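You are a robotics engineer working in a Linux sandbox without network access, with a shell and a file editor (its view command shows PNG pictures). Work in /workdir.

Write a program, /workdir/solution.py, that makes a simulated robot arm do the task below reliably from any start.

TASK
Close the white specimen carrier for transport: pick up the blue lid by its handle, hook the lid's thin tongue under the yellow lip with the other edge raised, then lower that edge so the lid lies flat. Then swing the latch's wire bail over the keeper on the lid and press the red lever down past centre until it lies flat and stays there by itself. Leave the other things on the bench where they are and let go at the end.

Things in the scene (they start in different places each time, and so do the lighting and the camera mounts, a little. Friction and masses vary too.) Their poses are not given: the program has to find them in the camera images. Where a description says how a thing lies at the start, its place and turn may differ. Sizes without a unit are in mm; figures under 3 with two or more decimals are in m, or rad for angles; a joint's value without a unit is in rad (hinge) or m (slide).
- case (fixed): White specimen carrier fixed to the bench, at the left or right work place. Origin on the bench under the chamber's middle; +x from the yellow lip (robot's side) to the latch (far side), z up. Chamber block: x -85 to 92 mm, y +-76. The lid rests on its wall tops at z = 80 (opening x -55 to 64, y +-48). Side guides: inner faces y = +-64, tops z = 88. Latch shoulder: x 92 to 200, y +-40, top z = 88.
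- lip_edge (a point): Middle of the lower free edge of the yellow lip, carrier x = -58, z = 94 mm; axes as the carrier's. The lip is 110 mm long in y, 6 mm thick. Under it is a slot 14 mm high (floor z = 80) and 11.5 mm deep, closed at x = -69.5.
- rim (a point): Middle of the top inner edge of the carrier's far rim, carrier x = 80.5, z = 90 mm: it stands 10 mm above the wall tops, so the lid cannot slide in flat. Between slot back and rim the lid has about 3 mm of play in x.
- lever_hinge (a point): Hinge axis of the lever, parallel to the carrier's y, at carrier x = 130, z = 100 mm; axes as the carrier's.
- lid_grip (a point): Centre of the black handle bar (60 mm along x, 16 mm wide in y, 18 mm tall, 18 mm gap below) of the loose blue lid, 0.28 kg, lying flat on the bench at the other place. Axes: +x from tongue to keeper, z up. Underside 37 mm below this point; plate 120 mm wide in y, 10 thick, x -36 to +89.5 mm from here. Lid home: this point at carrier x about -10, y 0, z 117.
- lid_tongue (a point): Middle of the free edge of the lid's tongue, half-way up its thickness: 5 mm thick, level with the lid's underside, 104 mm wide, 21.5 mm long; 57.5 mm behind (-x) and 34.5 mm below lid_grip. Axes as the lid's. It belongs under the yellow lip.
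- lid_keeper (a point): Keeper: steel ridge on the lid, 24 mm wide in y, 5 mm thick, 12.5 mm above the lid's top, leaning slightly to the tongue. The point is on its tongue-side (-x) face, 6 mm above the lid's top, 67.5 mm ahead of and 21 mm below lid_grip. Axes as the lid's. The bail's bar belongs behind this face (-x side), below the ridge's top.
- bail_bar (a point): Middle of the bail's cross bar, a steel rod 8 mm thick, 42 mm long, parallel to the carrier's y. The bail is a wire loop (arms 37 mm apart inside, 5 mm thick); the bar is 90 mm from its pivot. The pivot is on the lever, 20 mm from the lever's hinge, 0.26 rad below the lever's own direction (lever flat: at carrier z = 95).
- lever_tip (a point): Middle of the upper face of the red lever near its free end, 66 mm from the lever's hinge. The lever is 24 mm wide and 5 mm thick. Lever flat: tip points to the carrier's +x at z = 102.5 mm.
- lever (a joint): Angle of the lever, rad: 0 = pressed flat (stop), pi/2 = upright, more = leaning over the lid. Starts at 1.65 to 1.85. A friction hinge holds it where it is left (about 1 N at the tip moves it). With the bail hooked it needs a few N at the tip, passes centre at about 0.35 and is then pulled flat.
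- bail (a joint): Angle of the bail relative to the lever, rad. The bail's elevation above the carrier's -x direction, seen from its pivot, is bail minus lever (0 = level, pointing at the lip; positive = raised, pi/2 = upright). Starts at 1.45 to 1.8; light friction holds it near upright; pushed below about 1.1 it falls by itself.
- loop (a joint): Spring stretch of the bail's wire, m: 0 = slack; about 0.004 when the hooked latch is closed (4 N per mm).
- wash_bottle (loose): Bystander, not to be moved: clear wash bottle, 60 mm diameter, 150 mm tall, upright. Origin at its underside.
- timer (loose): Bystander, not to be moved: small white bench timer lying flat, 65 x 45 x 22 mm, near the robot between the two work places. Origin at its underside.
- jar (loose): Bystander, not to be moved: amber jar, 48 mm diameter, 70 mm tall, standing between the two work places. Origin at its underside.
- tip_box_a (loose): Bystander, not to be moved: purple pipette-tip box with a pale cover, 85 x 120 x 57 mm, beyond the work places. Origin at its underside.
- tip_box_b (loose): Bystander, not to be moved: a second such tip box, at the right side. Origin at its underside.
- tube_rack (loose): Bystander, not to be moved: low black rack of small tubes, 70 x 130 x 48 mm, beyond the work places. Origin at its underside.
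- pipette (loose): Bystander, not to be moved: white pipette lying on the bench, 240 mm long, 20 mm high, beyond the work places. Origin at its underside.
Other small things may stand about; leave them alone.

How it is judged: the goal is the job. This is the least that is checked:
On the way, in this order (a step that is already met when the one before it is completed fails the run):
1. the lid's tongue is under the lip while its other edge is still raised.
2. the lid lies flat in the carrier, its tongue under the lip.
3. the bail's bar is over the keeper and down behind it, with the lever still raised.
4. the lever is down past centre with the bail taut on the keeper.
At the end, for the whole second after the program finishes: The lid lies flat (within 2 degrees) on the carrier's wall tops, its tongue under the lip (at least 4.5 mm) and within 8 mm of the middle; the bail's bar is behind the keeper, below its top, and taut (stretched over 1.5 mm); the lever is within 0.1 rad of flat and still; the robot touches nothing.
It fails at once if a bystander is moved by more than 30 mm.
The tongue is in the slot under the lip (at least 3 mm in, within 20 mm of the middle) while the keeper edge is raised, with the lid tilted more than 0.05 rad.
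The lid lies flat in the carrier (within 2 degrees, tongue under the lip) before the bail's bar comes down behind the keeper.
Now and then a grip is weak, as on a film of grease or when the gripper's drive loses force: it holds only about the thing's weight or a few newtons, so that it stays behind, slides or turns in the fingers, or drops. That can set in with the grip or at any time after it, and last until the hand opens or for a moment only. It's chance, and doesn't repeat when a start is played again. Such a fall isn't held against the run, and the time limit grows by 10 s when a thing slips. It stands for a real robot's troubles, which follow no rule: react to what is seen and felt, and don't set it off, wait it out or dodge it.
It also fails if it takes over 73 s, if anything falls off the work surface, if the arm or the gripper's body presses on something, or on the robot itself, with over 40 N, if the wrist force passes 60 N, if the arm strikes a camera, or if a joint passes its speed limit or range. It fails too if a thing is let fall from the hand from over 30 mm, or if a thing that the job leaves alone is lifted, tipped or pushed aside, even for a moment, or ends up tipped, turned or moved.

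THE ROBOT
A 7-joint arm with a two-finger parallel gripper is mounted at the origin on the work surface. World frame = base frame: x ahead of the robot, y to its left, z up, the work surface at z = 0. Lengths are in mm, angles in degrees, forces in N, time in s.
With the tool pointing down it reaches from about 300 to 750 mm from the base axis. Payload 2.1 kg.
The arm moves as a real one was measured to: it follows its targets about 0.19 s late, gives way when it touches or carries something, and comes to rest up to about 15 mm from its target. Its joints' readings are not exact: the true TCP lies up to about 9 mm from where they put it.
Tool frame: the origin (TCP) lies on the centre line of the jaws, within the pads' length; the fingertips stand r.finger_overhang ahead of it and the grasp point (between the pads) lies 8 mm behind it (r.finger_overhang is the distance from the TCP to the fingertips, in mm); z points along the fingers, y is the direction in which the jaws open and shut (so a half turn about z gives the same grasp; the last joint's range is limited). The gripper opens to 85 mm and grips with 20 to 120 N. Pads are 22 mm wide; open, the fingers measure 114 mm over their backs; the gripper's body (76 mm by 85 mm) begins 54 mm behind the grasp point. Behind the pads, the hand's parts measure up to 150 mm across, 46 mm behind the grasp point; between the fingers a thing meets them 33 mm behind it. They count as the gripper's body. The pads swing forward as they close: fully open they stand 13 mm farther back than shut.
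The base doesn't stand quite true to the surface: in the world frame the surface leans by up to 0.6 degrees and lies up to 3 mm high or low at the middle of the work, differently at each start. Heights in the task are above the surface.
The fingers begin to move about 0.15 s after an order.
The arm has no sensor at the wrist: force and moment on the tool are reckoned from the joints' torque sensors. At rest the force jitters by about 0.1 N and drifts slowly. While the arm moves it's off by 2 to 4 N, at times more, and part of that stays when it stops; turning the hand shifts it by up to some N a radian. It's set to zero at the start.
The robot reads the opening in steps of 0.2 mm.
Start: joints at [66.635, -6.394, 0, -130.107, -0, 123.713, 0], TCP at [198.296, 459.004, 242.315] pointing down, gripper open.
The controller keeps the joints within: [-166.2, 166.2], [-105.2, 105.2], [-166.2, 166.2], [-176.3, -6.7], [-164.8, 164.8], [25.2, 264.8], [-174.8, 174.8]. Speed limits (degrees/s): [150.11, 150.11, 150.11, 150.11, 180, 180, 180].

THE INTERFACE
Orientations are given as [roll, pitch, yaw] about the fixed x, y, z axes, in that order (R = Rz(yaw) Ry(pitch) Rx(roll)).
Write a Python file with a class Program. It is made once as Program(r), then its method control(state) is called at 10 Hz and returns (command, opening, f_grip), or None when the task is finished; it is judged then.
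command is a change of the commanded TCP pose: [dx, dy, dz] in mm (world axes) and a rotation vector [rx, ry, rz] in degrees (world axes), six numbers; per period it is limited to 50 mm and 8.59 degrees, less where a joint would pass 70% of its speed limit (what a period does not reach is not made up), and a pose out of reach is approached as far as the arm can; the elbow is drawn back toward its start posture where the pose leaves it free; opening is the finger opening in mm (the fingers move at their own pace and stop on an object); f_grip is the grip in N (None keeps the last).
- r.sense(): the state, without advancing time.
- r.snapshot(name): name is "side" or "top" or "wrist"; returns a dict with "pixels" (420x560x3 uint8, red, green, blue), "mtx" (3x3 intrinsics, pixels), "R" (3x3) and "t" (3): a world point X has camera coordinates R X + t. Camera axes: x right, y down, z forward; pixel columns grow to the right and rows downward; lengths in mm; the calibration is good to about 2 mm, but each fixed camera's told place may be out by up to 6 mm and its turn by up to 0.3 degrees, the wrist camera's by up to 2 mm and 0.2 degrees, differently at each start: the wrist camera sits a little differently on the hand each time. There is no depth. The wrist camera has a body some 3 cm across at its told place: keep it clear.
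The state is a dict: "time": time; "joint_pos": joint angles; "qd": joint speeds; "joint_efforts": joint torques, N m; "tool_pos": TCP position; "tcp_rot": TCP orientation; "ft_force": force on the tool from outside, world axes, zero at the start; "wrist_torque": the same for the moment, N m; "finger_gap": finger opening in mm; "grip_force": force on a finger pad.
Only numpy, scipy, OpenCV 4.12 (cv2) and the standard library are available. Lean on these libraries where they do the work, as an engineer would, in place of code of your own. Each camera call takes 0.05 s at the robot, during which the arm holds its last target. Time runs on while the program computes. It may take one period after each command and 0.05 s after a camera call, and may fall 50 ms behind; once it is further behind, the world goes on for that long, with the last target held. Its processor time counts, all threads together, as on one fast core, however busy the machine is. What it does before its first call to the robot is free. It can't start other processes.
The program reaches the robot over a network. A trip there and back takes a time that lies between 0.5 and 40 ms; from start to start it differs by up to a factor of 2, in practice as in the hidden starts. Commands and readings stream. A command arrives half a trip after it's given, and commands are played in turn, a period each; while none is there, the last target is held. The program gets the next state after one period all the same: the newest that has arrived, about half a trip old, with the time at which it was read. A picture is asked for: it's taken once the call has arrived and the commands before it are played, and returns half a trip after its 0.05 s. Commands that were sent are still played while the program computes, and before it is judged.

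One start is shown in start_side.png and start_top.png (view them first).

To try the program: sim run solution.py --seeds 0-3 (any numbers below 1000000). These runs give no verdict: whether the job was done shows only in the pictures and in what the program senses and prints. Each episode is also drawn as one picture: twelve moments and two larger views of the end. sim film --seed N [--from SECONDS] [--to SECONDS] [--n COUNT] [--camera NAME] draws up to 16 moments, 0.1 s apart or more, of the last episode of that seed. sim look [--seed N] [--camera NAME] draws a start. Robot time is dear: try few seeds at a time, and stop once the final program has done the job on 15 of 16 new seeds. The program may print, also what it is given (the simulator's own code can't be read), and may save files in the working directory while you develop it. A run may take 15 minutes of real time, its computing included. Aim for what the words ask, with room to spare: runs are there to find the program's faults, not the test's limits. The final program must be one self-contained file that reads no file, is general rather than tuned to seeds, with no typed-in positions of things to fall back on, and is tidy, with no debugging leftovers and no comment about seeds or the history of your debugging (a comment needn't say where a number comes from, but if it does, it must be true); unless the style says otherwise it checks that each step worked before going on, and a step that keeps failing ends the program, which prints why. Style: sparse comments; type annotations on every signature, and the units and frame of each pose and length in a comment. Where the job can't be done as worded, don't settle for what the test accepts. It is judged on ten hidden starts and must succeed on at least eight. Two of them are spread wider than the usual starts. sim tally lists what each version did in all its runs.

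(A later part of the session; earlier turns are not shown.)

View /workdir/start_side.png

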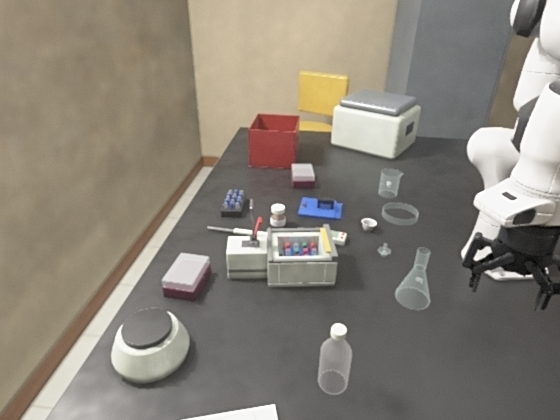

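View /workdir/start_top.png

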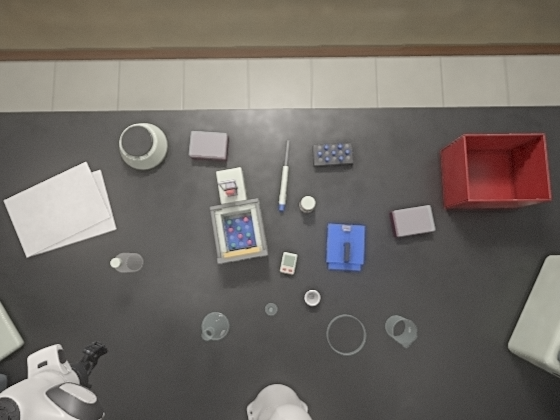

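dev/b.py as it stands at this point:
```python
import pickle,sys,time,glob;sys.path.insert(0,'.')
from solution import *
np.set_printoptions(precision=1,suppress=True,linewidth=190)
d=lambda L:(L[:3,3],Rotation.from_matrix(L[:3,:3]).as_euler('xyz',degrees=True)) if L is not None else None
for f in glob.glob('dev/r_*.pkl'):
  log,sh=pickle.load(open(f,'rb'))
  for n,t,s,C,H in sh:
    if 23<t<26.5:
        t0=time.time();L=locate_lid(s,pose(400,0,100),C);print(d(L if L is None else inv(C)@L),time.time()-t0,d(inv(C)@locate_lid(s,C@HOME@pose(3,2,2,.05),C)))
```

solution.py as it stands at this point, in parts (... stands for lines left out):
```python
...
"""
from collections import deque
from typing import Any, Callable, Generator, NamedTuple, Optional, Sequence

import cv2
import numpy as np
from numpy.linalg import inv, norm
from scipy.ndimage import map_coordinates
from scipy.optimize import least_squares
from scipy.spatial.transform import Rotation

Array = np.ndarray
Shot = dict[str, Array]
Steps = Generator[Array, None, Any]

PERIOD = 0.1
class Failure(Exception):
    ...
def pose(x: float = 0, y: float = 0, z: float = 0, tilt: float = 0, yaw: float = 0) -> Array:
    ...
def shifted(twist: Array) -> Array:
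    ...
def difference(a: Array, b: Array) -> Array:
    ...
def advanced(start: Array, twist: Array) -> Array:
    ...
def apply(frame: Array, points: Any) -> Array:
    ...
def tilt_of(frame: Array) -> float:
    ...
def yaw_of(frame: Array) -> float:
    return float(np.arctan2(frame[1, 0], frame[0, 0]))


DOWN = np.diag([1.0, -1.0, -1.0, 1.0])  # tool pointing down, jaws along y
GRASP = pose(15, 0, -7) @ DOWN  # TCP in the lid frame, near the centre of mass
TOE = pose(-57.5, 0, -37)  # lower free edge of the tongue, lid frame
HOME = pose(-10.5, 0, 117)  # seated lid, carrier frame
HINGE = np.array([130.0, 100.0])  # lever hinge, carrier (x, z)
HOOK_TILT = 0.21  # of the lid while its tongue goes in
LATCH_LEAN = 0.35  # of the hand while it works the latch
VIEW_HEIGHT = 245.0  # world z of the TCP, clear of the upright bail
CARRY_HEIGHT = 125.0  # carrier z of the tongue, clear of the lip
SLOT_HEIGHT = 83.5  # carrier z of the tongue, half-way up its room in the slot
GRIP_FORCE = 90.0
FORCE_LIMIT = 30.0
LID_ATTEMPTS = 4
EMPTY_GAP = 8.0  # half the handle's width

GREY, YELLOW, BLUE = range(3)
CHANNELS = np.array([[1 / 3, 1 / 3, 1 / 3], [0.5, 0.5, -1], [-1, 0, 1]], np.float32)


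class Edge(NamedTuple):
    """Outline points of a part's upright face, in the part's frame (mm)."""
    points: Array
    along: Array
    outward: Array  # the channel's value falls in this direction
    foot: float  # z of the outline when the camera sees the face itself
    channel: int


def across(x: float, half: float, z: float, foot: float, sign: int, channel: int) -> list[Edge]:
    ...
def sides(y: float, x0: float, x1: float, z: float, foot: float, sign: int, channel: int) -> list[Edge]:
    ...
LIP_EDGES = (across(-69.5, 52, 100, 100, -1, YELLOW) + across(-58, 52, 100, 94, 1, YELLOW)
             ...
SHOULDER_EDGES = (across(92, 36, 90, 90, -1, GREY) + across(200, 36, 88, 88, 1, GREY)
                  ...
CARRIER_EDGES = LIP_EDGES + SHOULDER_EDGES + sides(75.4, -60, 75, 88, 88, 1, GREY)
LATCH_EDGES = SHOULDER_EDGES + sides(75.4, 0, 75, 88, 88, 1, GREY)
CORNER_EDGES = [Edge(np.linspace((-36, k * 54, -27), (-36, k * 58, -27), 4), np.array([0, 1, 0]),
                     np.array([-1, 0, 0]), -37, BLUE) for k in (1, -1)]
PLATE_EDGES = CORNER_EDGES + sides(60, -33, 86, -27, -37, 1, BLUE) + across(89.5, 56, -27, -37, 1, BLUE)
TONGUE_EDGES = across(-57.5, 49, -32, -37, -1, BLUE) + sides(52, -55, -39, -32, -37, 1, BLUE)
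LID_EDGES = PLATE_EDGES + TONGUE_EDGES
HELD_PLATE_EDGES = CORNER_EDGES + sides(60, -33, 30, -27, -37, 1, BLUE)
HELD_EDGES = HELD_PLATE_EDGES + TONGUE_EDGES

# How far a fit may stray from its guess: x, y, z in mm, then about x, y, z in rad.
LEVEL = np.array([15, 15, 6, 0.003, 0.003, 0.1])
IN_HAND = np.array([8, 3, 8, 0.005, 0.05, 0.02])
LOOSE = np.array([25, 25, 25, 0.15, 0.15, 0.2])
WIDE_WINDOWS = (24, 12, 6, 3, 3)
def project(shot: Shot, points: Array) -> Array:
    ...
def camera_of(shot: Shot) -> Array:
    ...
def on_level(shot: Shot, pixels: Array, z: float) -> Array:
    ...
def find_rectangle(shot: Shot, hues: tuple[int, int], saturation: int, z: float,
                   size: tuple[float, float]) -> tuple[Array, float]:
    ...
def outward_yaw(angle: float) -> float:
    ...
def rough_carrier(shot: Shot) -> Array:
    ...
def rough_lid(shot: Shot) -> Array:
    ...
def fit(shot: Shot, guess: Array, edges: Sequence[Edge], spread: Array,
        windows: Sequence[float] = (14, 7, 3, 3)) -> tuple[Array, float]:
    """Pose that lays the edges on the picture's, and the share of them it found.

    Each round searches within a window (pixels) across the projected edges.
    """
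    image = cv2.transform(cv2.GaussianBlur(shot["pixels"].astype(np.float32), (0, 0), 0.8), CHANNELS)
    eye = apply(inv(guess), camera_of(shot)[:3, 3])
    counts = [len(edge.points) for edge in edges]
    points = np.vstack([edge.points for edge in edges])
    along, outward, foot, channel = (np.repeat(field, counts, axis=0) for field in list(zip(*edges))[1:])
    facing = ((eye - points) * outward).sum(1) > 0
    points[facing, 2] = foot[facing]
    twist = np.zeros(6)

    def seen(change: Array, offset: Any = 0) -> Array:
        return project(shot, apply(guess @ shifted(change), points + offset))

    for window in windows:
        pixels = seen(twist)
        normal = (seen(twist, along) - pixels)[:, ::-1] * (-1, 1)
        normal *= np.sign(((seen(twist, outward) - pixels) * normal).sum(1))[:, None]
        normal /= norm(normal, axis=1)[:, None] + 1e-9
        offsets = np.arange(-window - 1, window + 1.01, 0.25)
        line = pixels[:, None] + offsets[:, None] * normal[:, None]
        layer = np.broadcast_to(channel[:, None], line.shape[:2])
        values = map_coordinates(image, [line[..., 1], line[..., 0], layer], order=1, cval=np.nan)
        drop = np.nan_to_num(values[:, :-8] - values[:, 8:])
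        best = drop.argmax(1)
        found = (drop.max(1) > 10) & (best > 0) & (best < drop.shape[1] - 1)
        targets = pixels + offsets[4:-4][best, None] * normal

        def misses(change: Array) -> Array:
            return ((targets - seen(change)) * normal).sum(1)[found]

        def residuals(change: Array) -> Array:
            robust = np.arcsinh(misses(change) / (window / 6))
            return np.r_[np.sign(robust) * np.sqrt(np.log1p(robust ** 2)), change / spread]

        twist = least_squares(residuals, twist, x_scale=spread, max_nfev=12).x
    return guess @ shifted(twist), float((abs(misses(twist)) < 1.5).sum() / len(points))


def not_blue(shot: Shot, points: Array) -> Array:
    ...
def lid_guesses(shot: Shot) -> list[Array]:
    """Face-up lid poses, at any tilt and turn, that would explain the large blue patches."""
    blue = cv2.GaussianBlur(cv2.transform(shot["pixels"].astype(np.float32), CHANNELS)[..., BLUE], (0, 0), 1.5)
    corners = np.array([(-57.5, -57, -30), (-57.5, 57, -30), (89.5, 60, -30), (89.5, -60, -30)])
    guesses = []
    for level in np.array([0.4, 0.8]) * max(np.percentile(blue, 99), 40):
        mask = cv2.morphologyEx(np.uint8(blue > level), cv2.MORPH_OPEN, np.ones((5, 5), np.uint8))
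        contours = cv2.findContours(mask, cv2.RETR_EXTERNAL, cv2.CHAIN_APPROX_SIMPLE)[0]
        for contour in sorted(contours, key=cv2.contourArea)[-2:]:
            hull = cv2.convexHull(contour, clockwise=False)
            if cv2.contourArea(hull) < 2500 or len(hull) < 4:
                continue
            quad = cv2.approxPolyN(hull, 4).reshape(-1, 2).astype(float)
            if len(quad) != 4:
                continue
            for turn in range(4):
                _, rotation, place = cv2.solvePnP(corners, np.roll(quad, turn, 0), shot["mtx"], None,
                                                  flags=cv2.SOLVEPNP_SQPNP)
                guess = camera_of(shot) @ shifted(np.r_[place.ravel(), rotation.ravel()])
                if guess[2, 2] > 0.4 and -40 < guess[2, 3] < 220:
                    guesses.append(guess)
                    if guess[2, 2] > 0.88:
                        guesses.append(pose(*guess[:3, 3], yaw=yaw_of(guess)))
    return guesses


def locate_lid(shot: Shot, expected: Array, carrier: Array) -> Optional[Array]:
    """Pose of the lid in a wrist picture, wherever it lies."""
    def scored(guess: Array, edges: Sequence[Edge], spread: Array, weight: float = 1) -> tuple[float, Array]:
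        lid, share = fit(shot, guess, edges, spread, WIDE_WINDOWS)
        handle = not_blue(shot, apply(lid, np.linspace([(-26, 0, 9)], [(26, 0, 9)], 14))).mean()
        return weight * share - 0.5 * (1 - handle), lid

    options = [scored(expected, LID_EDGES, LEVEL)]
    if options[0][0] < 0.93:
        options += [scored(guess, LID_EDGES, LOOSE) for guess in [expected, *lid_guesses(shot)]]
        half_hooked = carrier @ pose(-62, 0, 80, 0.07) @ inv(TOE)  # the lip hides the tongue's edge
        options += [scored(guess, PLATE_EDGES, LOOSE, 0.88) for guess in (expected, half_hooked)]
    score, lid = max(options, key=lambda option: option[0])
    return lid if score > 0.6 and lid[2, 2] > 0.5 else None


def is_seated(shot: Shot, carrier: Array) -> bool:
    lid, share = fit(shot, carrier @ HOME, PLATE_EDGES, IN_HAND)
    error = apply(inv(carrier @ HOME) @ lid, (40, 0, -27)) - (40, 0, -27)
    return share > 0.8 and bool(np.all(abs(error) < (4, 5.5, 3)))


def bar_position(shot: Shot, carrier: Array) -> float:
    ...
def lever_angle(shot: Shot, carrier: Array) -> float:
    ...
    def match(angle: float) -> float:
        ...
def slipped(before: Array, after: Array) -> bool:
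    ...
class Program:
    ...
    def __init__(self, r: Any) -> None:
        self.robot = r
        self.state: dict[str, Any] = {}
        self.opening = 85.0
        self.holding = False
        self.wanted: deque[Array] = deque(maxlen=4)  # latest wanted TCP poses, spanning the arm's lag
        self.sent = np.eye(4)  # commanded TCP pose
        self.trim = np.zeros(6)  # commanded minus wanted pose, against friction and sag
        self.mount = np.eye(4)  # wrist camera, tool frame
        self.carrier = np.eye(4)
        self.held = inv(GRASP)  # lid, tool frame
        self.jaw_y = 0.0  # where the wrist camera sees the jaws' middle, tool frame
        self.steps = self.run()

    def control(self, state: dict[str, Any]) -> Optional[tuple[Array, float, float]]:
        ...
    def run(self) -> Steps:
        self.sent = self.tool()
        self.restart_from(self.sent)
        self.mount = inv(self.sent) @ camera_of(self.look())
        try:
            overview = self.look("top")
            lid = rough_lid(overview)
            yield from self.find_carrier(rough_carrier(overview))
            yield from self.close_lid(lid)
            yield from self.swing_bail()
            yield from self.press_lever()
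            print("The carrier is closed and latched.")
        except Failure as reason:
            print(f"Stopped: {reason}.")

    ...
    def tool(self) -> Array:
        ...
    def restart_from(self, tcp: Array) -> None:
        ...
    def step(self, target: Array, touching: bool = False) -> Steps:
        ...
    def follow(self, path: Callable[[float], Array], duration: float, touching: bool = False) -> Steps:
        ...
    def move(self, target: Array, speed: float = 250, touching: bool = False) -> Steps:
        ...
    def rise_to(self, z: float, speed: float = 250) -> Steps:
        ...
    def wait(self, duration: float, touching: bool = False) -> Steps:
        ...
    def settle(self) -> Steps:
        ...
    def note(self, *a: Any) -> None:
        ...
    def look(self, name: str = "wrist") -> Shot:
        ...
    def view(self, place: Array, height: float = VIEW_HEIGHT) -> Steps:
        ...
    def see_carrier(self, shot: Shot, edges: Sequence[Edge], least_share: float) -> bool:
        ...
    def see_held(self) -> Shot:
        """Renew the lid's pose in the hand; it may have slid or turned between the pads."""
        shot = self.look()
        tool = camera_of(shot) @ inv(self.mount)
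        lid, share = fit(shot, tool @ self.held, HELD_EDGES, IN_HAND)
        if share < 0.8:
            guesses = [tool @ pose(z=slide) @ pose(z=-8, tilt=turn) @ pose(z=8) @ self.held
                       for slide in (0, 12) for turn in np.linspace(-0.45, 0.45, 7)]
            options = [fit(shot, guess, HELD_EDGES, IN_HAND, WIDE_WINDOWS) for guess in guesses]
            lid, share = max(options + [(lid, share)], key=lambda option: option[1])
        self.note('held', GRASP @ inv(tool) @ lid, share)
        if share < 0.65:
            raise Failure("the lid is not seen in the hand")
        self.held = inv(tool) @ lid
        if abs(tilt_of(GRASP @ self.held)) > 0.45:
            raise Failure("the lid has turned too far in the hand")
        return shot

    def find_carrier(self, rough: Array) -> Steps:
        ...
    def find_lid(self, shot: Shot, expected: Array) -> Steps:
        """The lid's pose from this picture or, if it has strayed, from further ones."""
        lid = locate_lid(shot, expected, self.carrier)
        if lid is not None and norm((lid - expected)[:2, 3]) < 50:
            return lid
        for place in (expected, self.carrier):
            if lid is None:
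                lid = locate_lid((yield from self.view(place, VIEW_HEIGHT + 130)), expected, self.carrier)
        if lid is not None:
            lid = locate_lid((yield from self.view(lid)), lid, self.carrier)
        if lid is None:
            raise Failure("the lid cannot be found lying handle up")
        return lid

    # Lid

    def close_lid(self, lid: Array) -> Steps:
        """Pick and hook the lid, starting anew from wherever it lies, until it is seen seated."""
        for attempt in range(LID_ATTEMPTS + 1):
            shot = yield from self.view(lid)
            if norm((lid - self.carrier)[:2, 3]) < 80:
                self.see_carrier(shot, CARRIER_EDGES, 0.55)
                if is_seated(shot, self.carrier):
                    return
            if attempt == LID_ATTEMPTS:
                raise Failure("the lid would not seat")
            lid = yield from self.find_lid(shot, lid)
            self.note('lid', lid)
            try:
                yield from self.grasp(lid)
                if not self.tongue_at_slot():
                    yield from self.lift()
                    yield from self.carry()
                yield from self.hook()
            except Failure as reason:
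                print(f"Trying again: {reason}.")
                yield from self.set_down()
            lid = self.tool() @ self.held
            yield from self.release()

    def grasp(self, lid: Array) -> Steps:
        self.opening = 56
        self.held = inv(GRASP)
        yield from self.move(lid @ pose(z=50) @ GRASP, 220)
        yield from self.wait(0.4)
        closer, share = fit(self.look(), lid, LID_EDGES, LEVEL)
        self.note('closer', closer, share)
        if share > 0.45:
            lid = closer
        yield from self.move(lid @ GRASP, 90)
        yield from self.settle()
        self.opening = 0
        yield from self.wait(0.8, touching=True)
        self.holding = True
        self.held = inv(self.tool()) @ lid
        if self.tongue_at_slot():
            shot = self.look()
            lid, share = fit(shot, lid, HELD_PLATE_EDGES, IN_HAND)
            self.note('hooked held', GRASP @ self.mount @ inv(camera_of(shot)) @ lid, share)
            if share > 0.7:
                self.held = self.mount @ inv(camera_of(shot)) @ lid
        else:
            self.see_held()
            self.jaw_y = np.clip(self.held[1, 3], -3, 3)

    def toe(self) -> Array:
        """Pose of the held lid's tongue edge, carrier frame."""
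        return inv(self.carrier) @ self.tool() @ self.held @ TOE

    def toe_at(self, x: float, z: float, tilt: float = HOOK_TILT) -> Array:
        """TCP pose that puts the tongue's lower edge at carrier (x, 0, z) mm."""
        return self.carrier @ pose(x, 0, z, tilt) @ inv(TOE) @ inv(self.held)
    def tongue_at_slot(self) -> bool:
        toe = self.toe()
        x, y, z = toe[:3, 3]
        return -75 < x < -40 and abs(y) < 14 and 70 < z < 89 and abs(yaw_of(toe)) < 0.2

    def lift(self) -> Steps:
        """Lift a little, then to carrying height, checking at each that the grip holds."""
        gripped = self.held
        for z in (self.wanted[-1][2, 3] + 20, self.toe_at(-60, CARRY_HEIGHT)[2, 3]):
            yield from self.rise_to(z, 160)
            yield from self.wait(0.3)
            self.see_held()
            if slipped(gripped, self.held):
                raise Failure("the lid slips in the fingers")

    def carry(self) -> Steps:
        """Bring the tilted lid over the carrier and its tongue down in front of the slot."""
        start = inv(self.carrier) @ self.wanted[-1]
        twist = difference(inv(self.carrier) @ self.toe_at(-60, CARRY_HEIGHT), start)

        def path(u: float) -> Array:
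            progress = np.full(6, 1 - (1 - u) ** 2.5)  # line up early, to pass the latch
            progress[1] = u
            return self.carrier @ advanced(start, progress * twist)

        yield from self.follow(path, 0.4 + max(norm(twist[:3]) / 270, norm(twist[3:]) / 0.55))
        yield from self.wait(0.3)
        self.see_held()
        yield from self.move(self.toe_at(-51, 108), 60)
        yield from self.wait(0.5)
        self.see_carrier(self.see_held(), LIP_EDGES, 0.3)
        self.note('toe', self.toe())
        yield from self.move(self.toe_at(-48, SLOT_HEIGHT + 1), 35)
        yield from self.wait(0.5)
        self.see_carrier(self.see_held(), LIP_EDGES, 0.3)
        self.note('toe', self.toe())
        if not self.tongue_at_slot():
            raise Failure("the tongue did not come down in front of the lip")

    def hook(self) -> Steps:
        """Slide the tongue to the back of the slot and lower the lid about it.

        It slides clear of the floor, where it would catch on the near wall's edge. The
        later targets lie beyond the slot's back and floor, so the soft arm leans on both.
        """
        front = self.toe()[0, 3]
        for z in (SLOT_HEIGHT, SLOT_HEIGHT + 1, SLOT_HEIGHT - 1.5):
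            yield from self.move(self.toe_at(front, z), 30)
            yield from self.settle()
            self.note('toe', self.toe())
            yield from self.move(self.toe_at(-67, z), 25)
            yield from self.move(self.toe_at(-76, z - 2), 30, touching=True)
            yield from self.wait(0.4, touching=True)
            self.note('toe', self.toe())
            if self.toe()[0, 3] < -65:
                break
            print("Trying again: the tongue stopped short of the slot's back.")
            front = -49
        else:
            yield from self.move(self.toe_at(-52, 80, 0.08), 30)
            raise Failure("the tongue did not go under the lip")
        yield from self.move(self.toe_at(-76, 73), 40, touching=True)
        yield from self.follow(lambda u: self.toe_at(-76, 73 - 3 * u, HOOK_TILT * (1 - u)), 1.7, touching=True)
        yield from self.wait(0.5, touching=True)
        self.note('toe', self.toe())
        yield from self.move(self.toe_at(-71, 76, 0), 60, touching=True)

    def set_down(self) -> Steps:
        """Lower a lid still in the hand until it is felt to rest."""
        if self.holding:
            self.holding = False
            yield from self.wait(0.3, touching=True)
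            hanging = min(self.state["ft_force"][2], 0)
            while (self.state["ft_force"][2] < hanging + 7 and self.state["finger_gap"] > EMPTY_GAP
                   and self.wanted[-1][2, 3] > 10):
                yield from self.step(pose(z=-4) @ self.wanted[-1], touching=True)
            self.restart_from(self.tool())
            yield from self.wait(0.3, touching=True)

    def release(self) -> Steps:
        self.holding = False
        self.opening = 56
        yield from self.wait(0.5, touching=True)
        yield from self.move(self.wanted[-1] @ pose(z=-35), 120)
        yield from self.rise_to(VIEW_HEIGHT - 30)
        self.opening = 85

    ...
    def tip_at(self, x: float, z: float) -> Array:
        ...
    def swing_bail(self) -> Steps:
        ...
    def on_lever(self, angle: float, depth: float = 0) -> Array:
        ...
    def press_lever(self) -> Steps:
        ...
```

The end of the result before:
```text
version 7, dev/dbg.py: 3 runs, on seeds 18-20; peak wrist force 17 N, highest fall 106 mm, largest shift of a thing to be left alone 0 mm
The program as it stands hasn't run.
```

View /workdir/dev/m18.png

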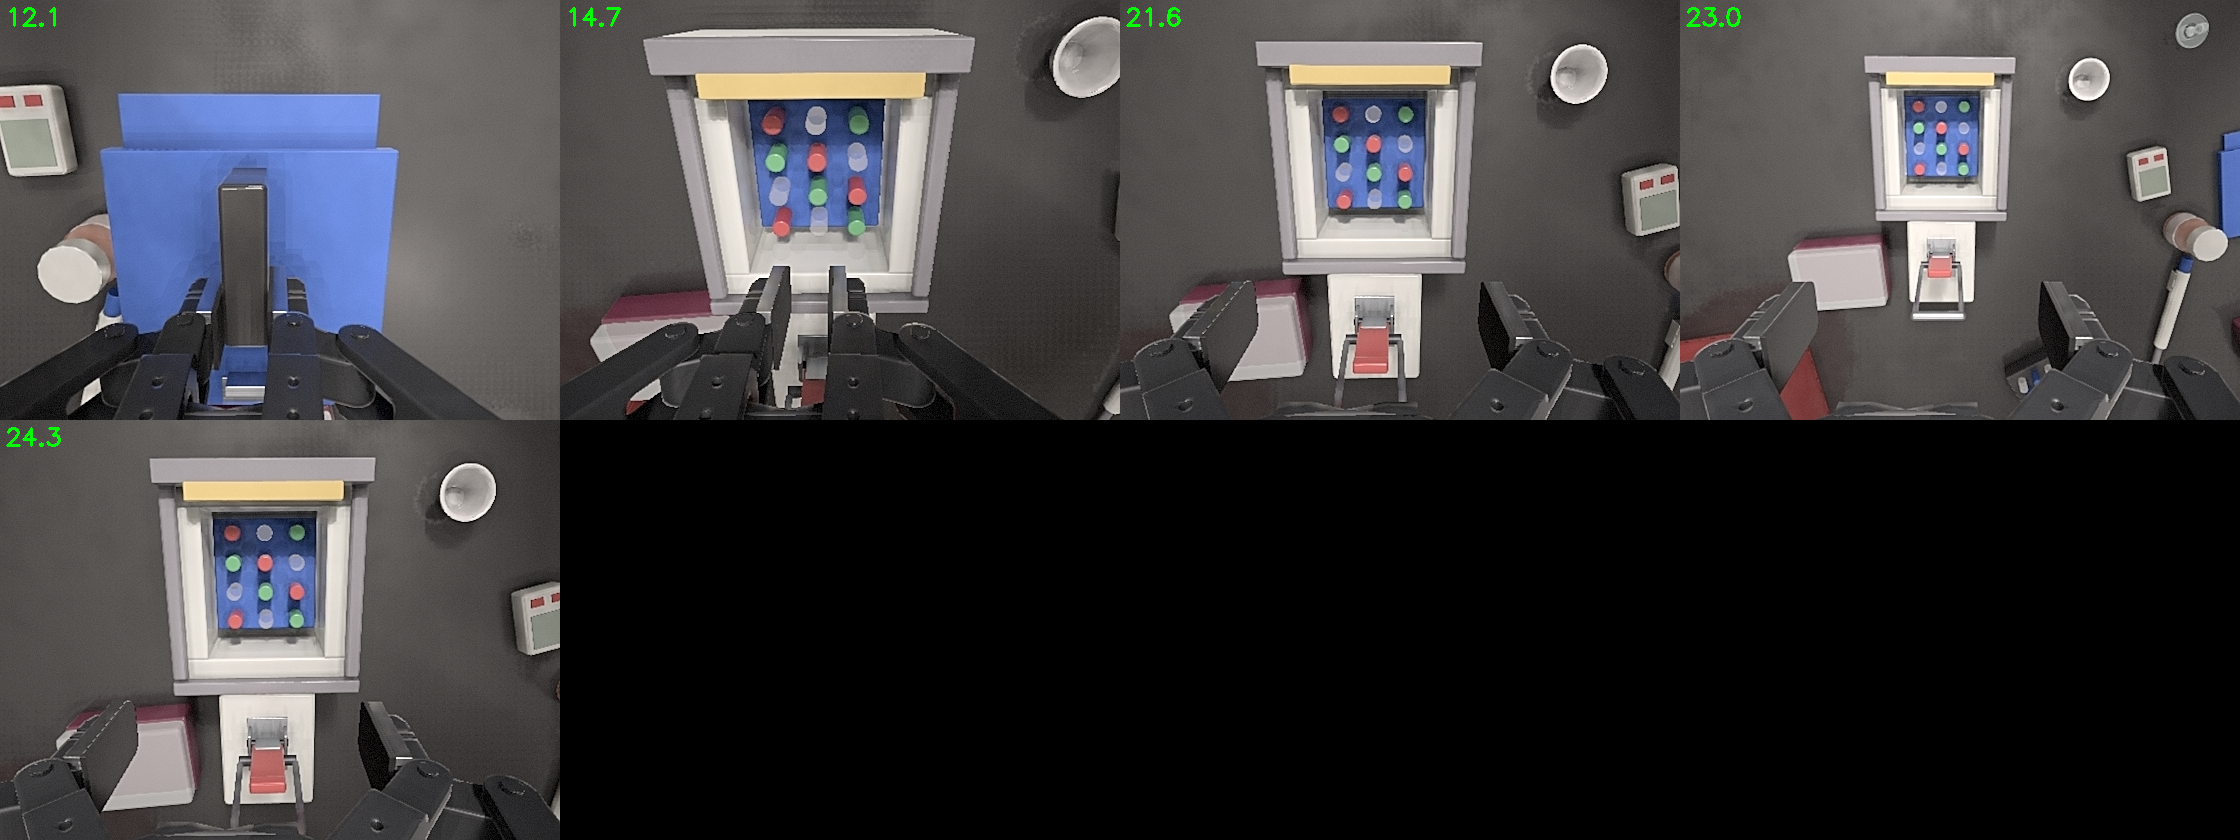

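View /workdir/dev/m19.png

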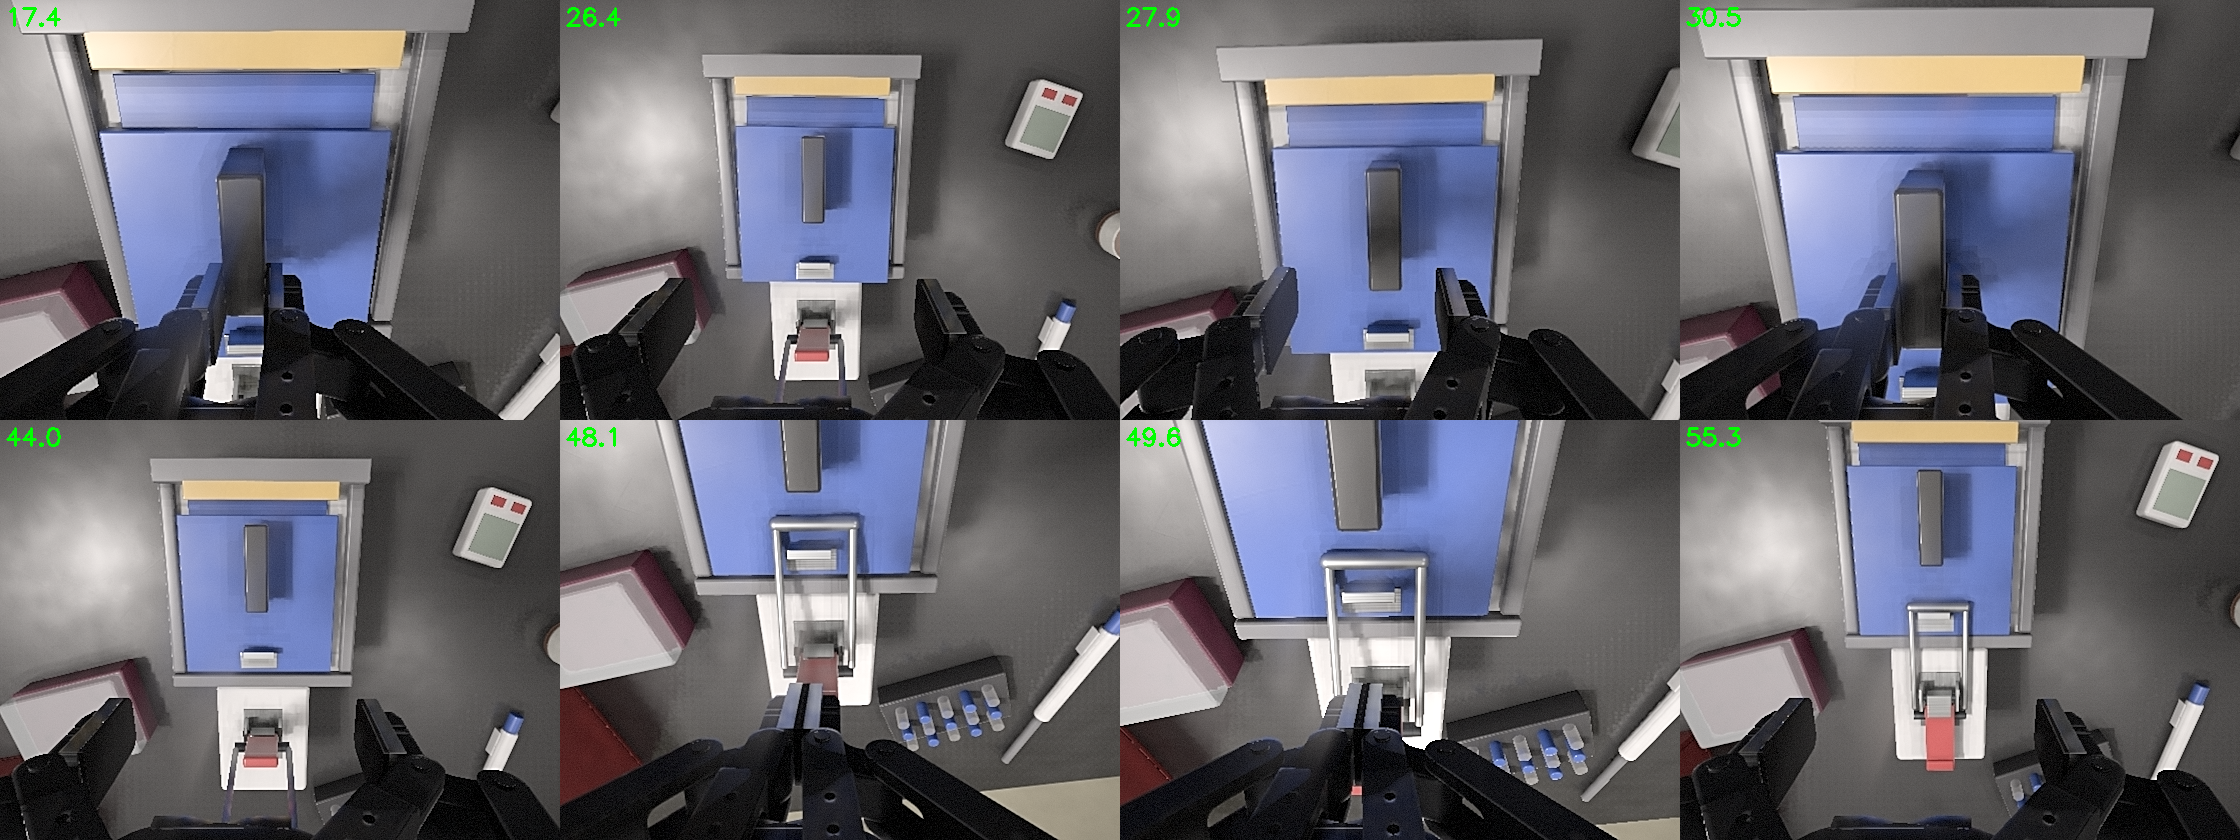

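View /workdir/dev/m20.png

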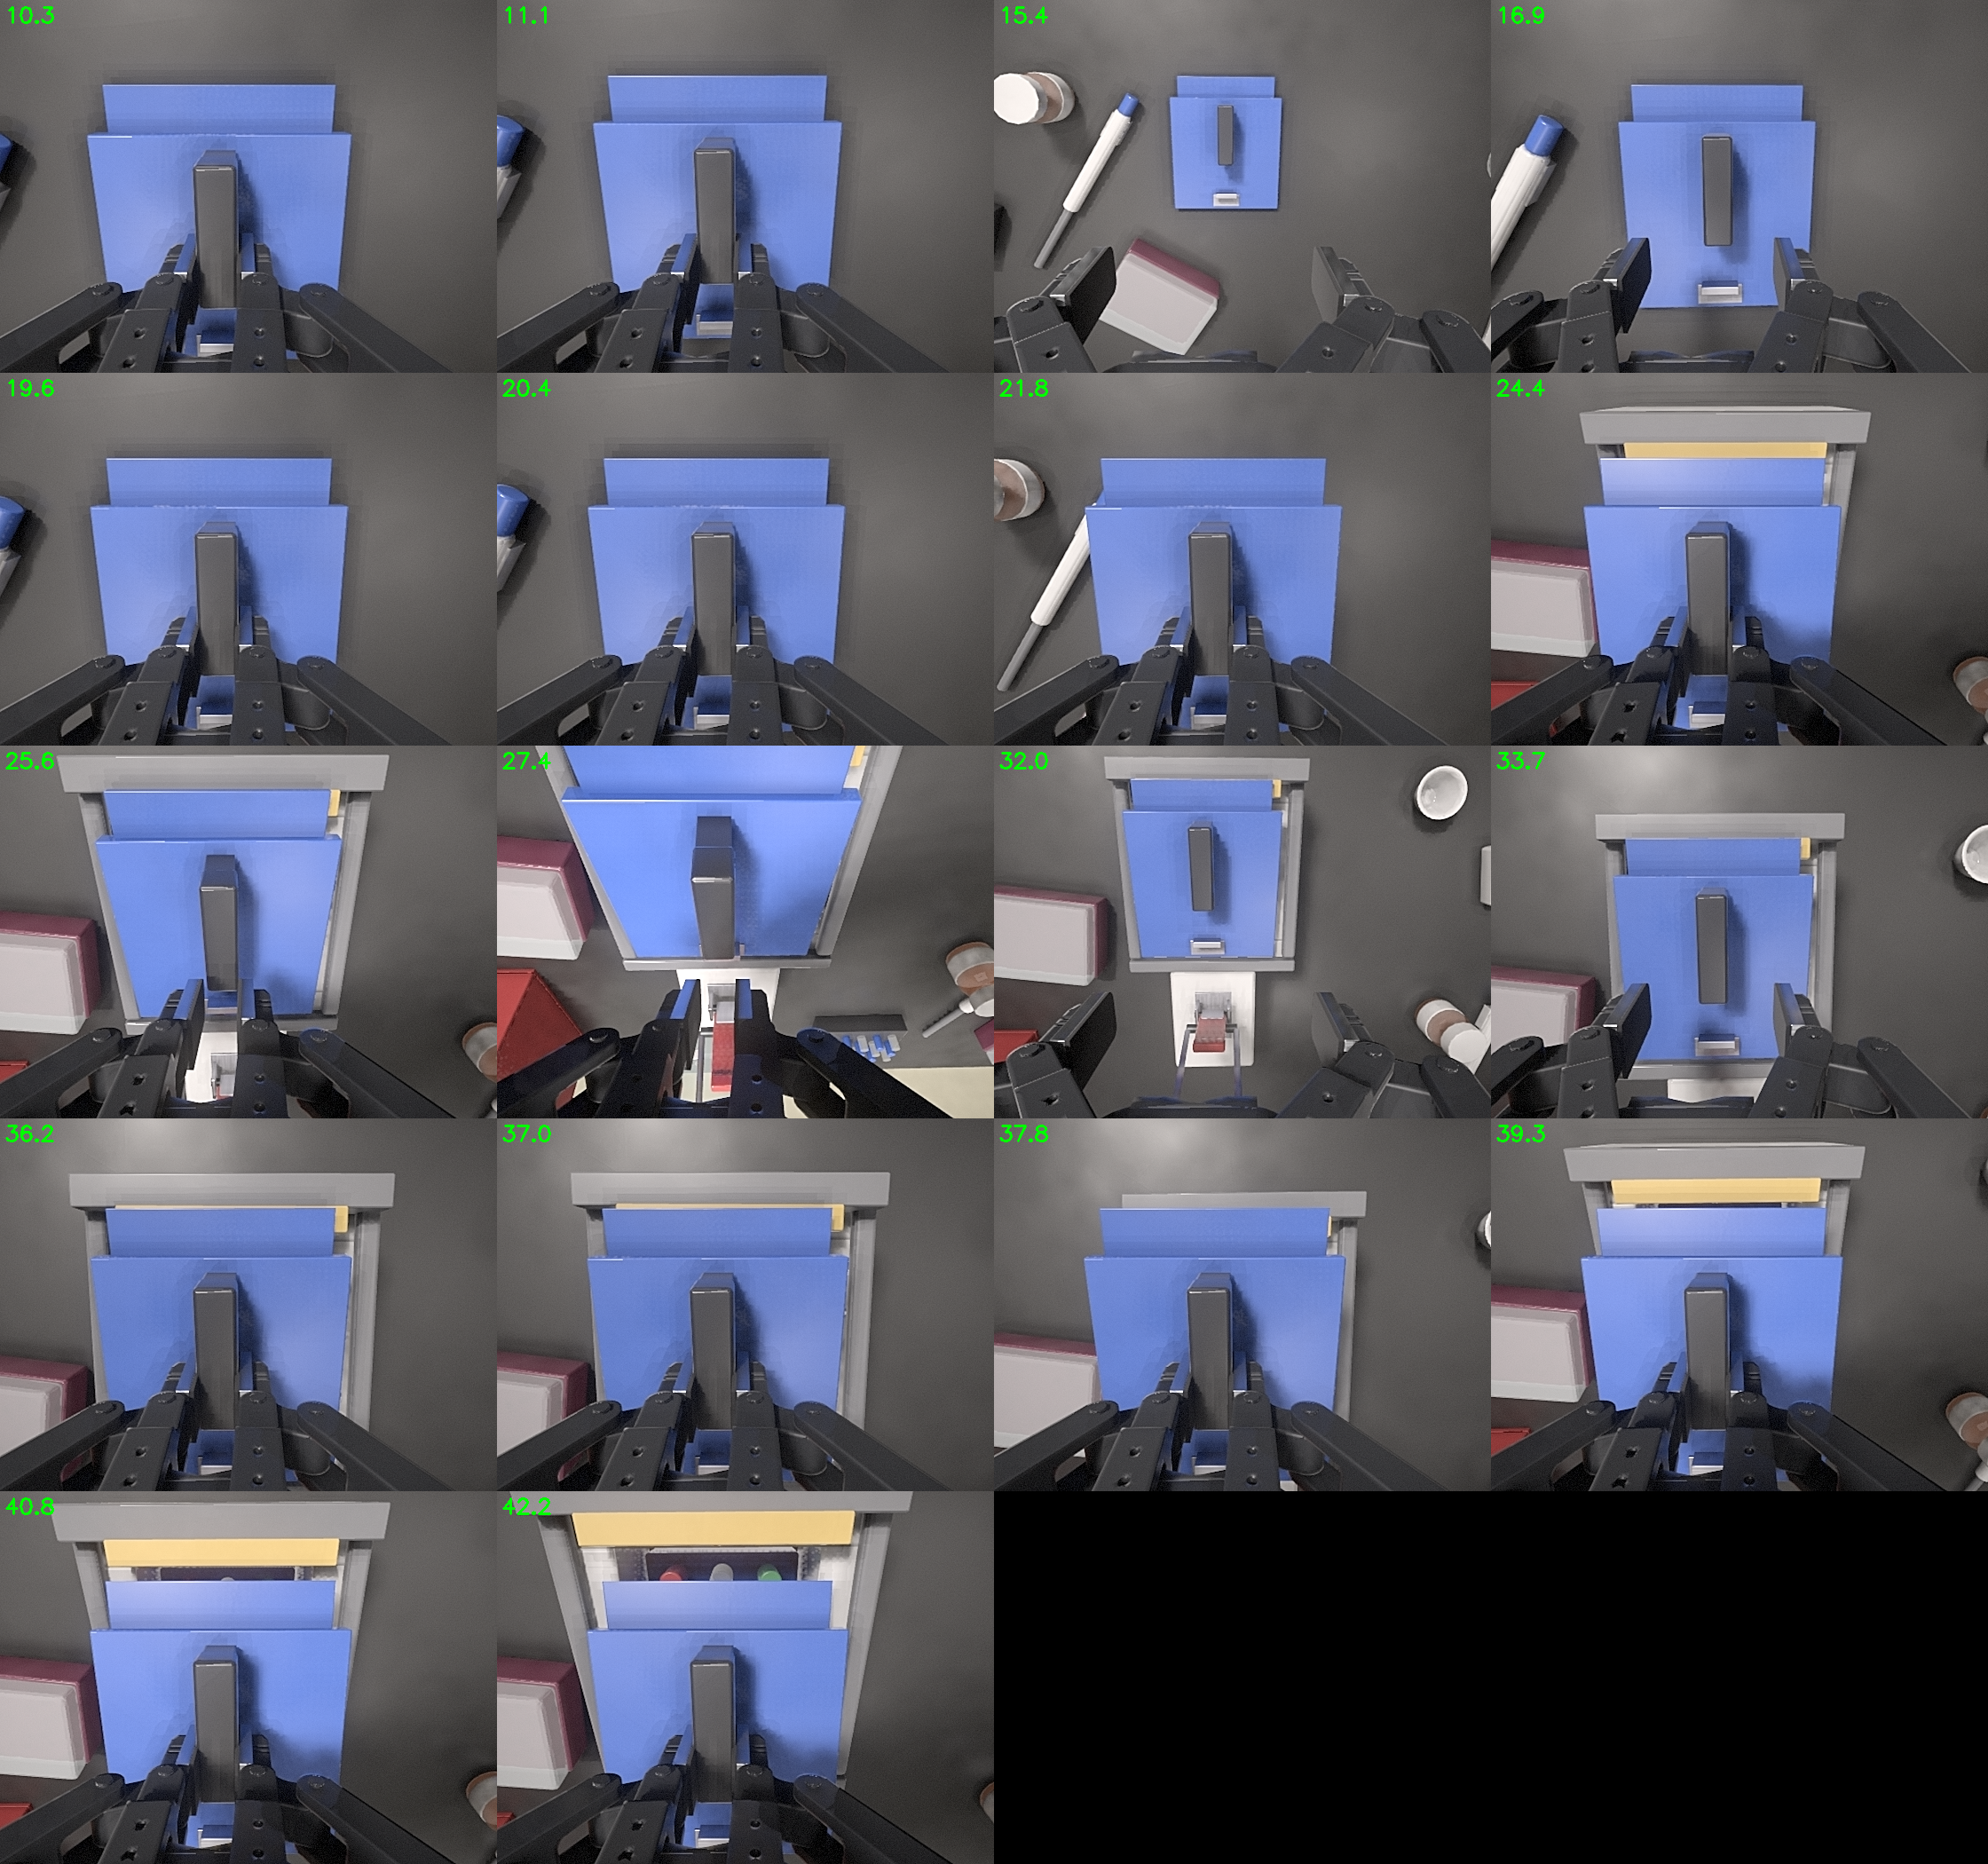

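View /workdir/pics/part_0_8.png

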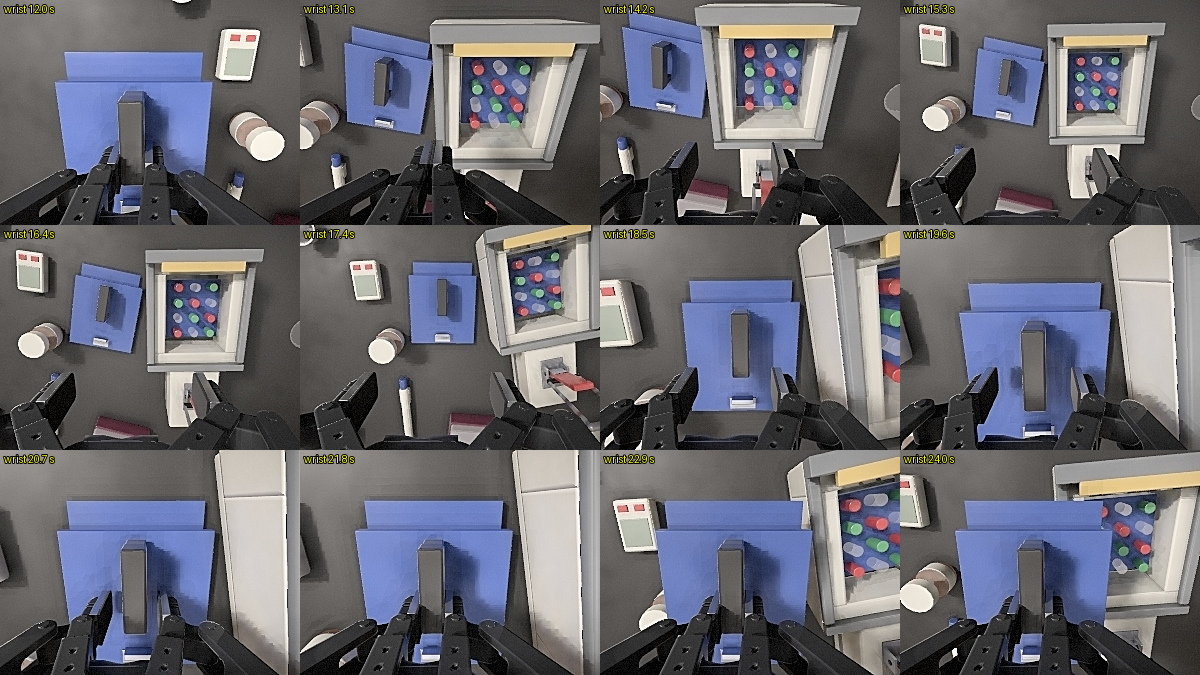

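```bash
cd /workdir; cp solution.py dev/old.py; python3 - <<'E'
s=open('solution.py').read()
def rep(a,b):
    global s
    assert a in s,a
    s=s.replace(a,b)
def cut(a,b,new):
    global s
    i=s.index(a);j=s.index(b,i);s=s[:i]+new+s[j:]
cut('CHANNELS = ','\n\n\nclass Edge','''# Two RGB weightings per colour; an edge may show in either. Blue's second one survives glare.
CONTRASTS = np.array([[[1 / 3, 1 / 3, 1 / 3]] * 2, [[0.5, 0.5, -1]] * 2, [[-1, 0, 1], [-0.65, 0, 0.9]]])''')
rep("the channel's value falls","the colour fades")
s=s.replace('channel','colour')
rep('from scipy.ndimage import map_coordinates\n','')
rep('image = cv2.transform(cv2.GaussianBlur(shot["pixels"].astype(np.float32), (0, 0), 0.8), CHANNELS)','image = cv2.GaussianBlur(shot["pixels"].astype(np.float32), (0, 0), 0.8)')
cut('        line = pixels[:, None]','        best = drop','''        line = np.float32(pixels[:, None] + offsets[:, None] * normal[:, None])
        values = cv2.remap(image, line[..., 0], line[..., 1], cv2.INTER_LINEAR, borderValue=(np.nan,) * 3)
        drop = (np.nan_to_num(values[:, :-8] - values[:, 8:]) @ CONTRASTS[colour].transpose(0, 2, 1)).max(2)
''')
rep('cv2.transform(shot["pixels"].astype(np.float32), CHANNELS)[..., BLUE]','shot["pixels"] @ CONTRASTS[BLUE, 0]')
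rep('HELD_PLATE_EDGES = CORNER_EDGES + sides(60, -33, 30, -27, -37, 1, BLUE)\nHELD_EDGES = HELD_PLATE_EDGES + TONGUE_EDGES','HELD_EDGES = TONGUE_EDGES + CORNER_EDGES + sides(60, -33, 30, -27, -37, 1, BLUE)')
rep('options = [scored(expected, LID_EDGES, LEVEL)]','options = [scored(levelled(expected), LID_EDGES, LEVEL)]')
rep('guesses.append(pose(*guess[:3, 3], yaw=yaw_of(guess)))','guesses.append(levelled(guess))')
rep('''

DOWN = ''','''

def levelled(frame: Array) -> Array:
    return pose(*frame[:3, 3], yaw=yaw_of(frame))


DOWN = ''')
cut('        lid, share = fit(shot, tool @ self.held, HELD_EDGES, IN_HAND)','            guesses','''        lid, share = fit(shot, tool @ self.held, HELD_EDGES, IN_HAND, (6, 3, 3))
        if share < 0.8:
''')
rep('''        if abs(tilt_of(GRASP @ self.held)) > 0.45:
            raise Failure("the lid has turned too far in the hand")''','''        slip = GRASP @ self.held
        if abs(tilt_of(slip)) > 0.35 or slip[2, 3] < -17:
            raise Failure("the lid has slipped too far in the hand")''')
rep('for place in (expected, self.carrier):','for place in (expected, self.picked_at, self.carrier):')
rep("        self.held = inv(GRASP)  # lid, tool frame\n","        self.picked_at = np.eye(4)  # where the lid last lay\n        self.held = inv(GRASP)  # lid, tool frame\n")
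rep("            lid = rough_lid(overview)\n","            self.picked_at = rough_lid(overview)\n")
rep("yield from self.close_lid(lid)","yield from self.close_lid()")
rep('''def close_lid(self, lid: Array) -> Steps:
        """Pick and hook the lid, starting anew from wherever it lies, until it is seen seated."""
''','''def close_lid(self) -> Steps:
        """Pick and hook the lid, starting anew from wherever it lies, until it is seen seated."""
        lid = self.picked_at
''')
rep("            lid = yield from self.find_lid(shot, lid)\n            self.note('lid', lid)\n","            self.picked_at = yield from self.find_lid(shot, lid)\n            self.note('lid', self.picked_at)\n")
rep("yield from self.grasp(lid)","yield from self.grasp(self.picked_at)")
cut('        if self.tongue_at_slot():\n            shot','\n    def toe(self)','')
rep('''        gripped = self.held
''','''        self.see_held()
        gripped = self.held
        self.jaw_y = np.clip(gripped[1, 3], -3, 3)
''')
rep('''            if slipped(gripped, self.held):
''','''            if slipped(gripped, self.held) or self.state["grip_force"] < GRIP_FORCE / 3:
''')
rep('the lid slips in the fingers','the grip on the lid does not hold')
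rep('Bring the tilted lid over the carrier and its tongue down in front of the slot.','Bring the tilted lid over the carrier, its tongue just above and ahead of the lip.')
cut('        yield from self.move(self.toe_at(-48, SLOT_HEIGHT + 1), 35)','\n    def hook','')
cut('        front = self.toe()[0, 3]',"            yield from self.move(self.toe_at(-67","""        for z in (SLOT_HEIGHT, SLOT_HEIGHT + 1.5, SLOT_HEIGHT - 1.5):
            yield from self.move(self.toe_at(-48, z + 1), 35)
            yield from self.wait(0.5)
            self.see_carrier(self.see_held(), LIP_EDGES, 0.3)
            self.note('toe', self.toe())
            if not self.tongue_at_slot():
                raise Failure("the tongue did not come down in front of the lip")
            yield from self.move(self.toe_at(-48, z), 30)
            yield from self.settle()
            self.note('toe', self.toe())
""")
rep("            front = -49\n","")
rep('return -75 < x < -40 and abs(y) < 14 and 70 < z < 89','return -75 < x < -36 and abs(y) < 14 and 70 < z < 91')
rep('''            hanging = min''','''            lowest = self.carrier[2, 3] + 100 if self.over_carrier(self.tool()) else 15
            hanging = min''')
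rep('self.wanted[-1][2, 3] > 10)','self.wanted[-1][2, 3] > lowest)')
rep('if norm((lid - self.carrier)[:2, 3]) < 80:','if self.over_carrier(lid):')
rep('''    def grasp(self''','''    def over_carrier(self, frame: Array) -> bool:
        return norm((frame - self.carrier)[:2, 3]) < 80

    def grasp(self''')
s=s.replace('self.opening = 56','self.opening = GRASP_OPENING')
rep('GRIP_FORCE = 90.0\n','GRASP_OPENING = 46.0\nGRIP_FORCE = 90.0\n')
rep('return share > 0.8 and bool','return share > 0.65 and bool')
open('solution.py','w').write(s)
E
cat > dev/b.py <<'E'
import pickle,sys,time,glob;sys.path[:0]=['.','dev']
import solution as N, old as O
from solution import *
np.set_printoptions(precision=1,suppress=True,linewidth=190)
d=lambda L:np.r_[L[:3,3],np.degrees(tilt_of(L))]
for f in sorted(glob.glob('dev/r_*.pkl'))[1:]:
  log,sh=pickle.load(open(f,'rb'));print(f)
  ts=np.array([l[0]['time'] for l in log]);T=lambda st:shifted(np.r_[st['tool_pos'],Rotation.from_euler('xyz',st['tcp_rot'],degrees=True).as_rotvec()])
  mount=inv(T(log[0][0]))@camera_of(sh[0][2]);row=[]
  for n,t,s,C,H in sh[2:]:
    i=np.argmin(abs(ts-t));st=log[i][0];tool=camera_of(s)@inv(mount)
    if 13<st['finger_gap']<15:
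        a,sa=N.fit(s,tool@H,N.HELD_EDGES,IN_HAND,(6,3,3));b,sb=O.fit(s,tool@H,O.HELD_EDGES,IN_HAND)
        row.append(f'{sb:.2f}>{sa:.2f}')
        if norm((a-b)[:3,3])>1: row.append(str(d(GRASP@inv(tool)@b))+str(d(GRASP@inv(tool)@a)))
    elif st['finger_gap']>80 and t>15 and norm((tool-C)[:2,3])<90:
        C2=log[i][3];a,sa=N.fit(s,C2@HOME,N.PLATE_EDGES,IN_HAND);b,sb=O.fit(s,C2@HOME,O.PLATE_EDGES,IN_HAND)
        row.append(f'S{sb:.2f}>{sa:.2f}'+str(apply(inv(C2@HOME)@a,(40,0,-27))-(40,0,-27)))
  print('  ',' '.join(row))
E
python3 dev/b.py
```

```text
dev/r_13646.54.pkl
   0.89>0.89 0.89>0.89 0.89>0.89 0.91>0.89 0.89>0.91 0.89>0.89 S1.00>1.00[-1.3 -1.1  0.1] S0.97>0.97[ 2.1 -1.2 -0.7]
dev/r_13646.72.pkl
   0.96>0.99 0.99>0.99 0.99>0.99 0.95>0.95 0.95>0.95 0.89>0.89 S1.00>1.00[-1.2  2.9  1.6] S0.98>0.98[2.4 2.9 0.3]
dev/r_13646.86.pkl
   0.91>0.92 0.93>0.92 0.95>0.89 0.89>0.89 0.82>0.89 0.85>0.88 S1.00>1.00[-1.3  0.1 -0.2] S0.97>0.97[ 2.2  0.2 -0.9]
dev/r_13647.07.pkl
   0.92>0.95 0.95>0.95 0.89>0.95 0.95>0.93 0.85>0.91 0.80>0.89 S1.00>1.00[-1.2  0.2  0.3] S0.98>0.98[ 2.4  0.2 -0.5]
dev/r_13755.91.pkl
   0.89>0.89 0.89>0.89 0.95>0.89 0.93>0.89 0.89>0.89 0.86>0.89 0.88>0.89 S1.00>1.00[-1.   1.2 -0.5] S0.98>0.98[ 2.2  1.1 -0.6]
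dev/r_13756.16.pkl
   0.89>0.92 0.96>0.97 0.97>0.97 S0.00>0.66[-3.7  0.6 -0.7] 0.89>0.97 0.91>0.99 0.89>0.89 0.89>0.89 0.89>0.92 0.89>0.92 S1.00>1.00[-0.9  0.3 -1. ] S0.98>0.98[ 2.3  0.3 -1.2]
dev/r_13756.39.pkl
   0.95>0.99 0.95>0.99 0.97>0.99 0.99>0.97 S0.62>0.62[ 0.6 -3.8  5.8] S1.00>1.00[-1.1 -2.4 -0.2] S0.98>0.98[ 2.4 -2.4 -0.5]
dev/r_13756.63.pkl
   0.95>0.89 0.88>0.89 0.92>0.89 0.89>0.88 0.89>0.89 0.88>0.89 S1.00>1.00[-0.9  0.6 -0.3] S0.97>0.97[2.5 0.5 0.1]
dev/r_13880.23.pkl
   0.89>0.89 0.89>0.97 0.99>0.96 0.93>0.95 0.82>0.88 0.85>0.88 S1.00>1.00[-1.4 -0.4 -0.5] S0.98>0.98[ 2.4 -0.5 -0.8]
dev/r_13880.25.pkl
   0.89>0.91 0.88>0.92 0.95>0.99 0.89>0.89 0.89>0.89 0.89>0.89 S1.00>1.00[-1.1  2.4  1.3] S0.98>0.98[2.  2.3 0.4]
dev/r_13880.29.pkl
   0.95>0.89 0.95>0.93 0.95>0.95 0.88>0.89 0.89>0.89 0.89>0.89 S1.00>1.00[-1.1  0.1 -0.1] S0.97>0.97[ 2.6  0.2 -0.7]
dev/r_13880.73.pkl
   0.93>0.99 0.96>1.00 0.97>0.99 0.89>0.89 0.89>0.89 0.89>0.89 S1.00>1.00[-0.9 -2.4 -0.5] S0.98>0.98[ 2.2 -2.4 -0.9]
dev/r_13930.97.pkl
   0.95>0.89 0.95>0.88 0.91>0.93 0.89>0.89 0.89>0.89 0.89>0.89 S1.00>1.00[-0.7  1.  -0.6] S0.97>0.90[ 1.7  1.  -0.8]
dev/r_13931.33.pkl
   0.95>0.62 [-0.5 -2.5  0.  -0.4][-0.2  2.1  9.8 -1. ] 0.95>0.95 0.95>0.95 0.89>0.89 0.88>0.88 0.89>0.89 S1.00>1.00[-1.1 -2.6 -0. ] S0.98>0.98[ 1.9 -2.6 -0.8]
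dev/r_13933.11.pkl
   0.89>0.89 0.93>0.97 0.89>0.89 0.89>0.89 0.89>0.89 0.89>0.89 S1.00>1.00[-1.2  1.1  0.3] S0.97>0.97[ 2.   1.3 -1.4]
dev/r_13940.10.pkl
   0.89>0.89 0.91>0.91 0.89>0.93 0.92>0.89 0.85>0.91 0.82>0.91 S1.00>1.00[-1.6  0.  -0.1] S0.98>0.98[ 2.4 -0.  -1. ]
dev/r_14022.64.pkl
   0.93>0.99 S0.00>0.88[-7.1  1.  10.8] S0.06>0.43[-3.6 10.6  8.9] S0.00>0.81[-6.6 -0.2 10.8]
dev/r_14022.74.pkl
   0.95>0.99 1.00>1.00 0.92>0.92 S1.00>1.00[-2.3 -3.8  7.5] 0.99>0.99 0.95>0.96 0.96>0.95 0.72>0.89 0.81>0.89 [-5.8 -0.4 -0.7  0.1][ 0.4 -0.3 -0.7  0.2] 0.49>0.50 S1.00>1.00[-1.1  0.2 -0.5] S0.98>0.98[ 2.4  0.1 -1.1]
dev/r_14022.75.pkl
   0.88>0.89 0.88>0.89 0.95>0.92 0.89>0.89 S0.62>0.66[-6.1  0.2  7.5] 0.89>0.89 S1.00>1.00[-1.  -3.4  1.9] S0.97>0.91[ 2.5 -3.5  2. ]
```

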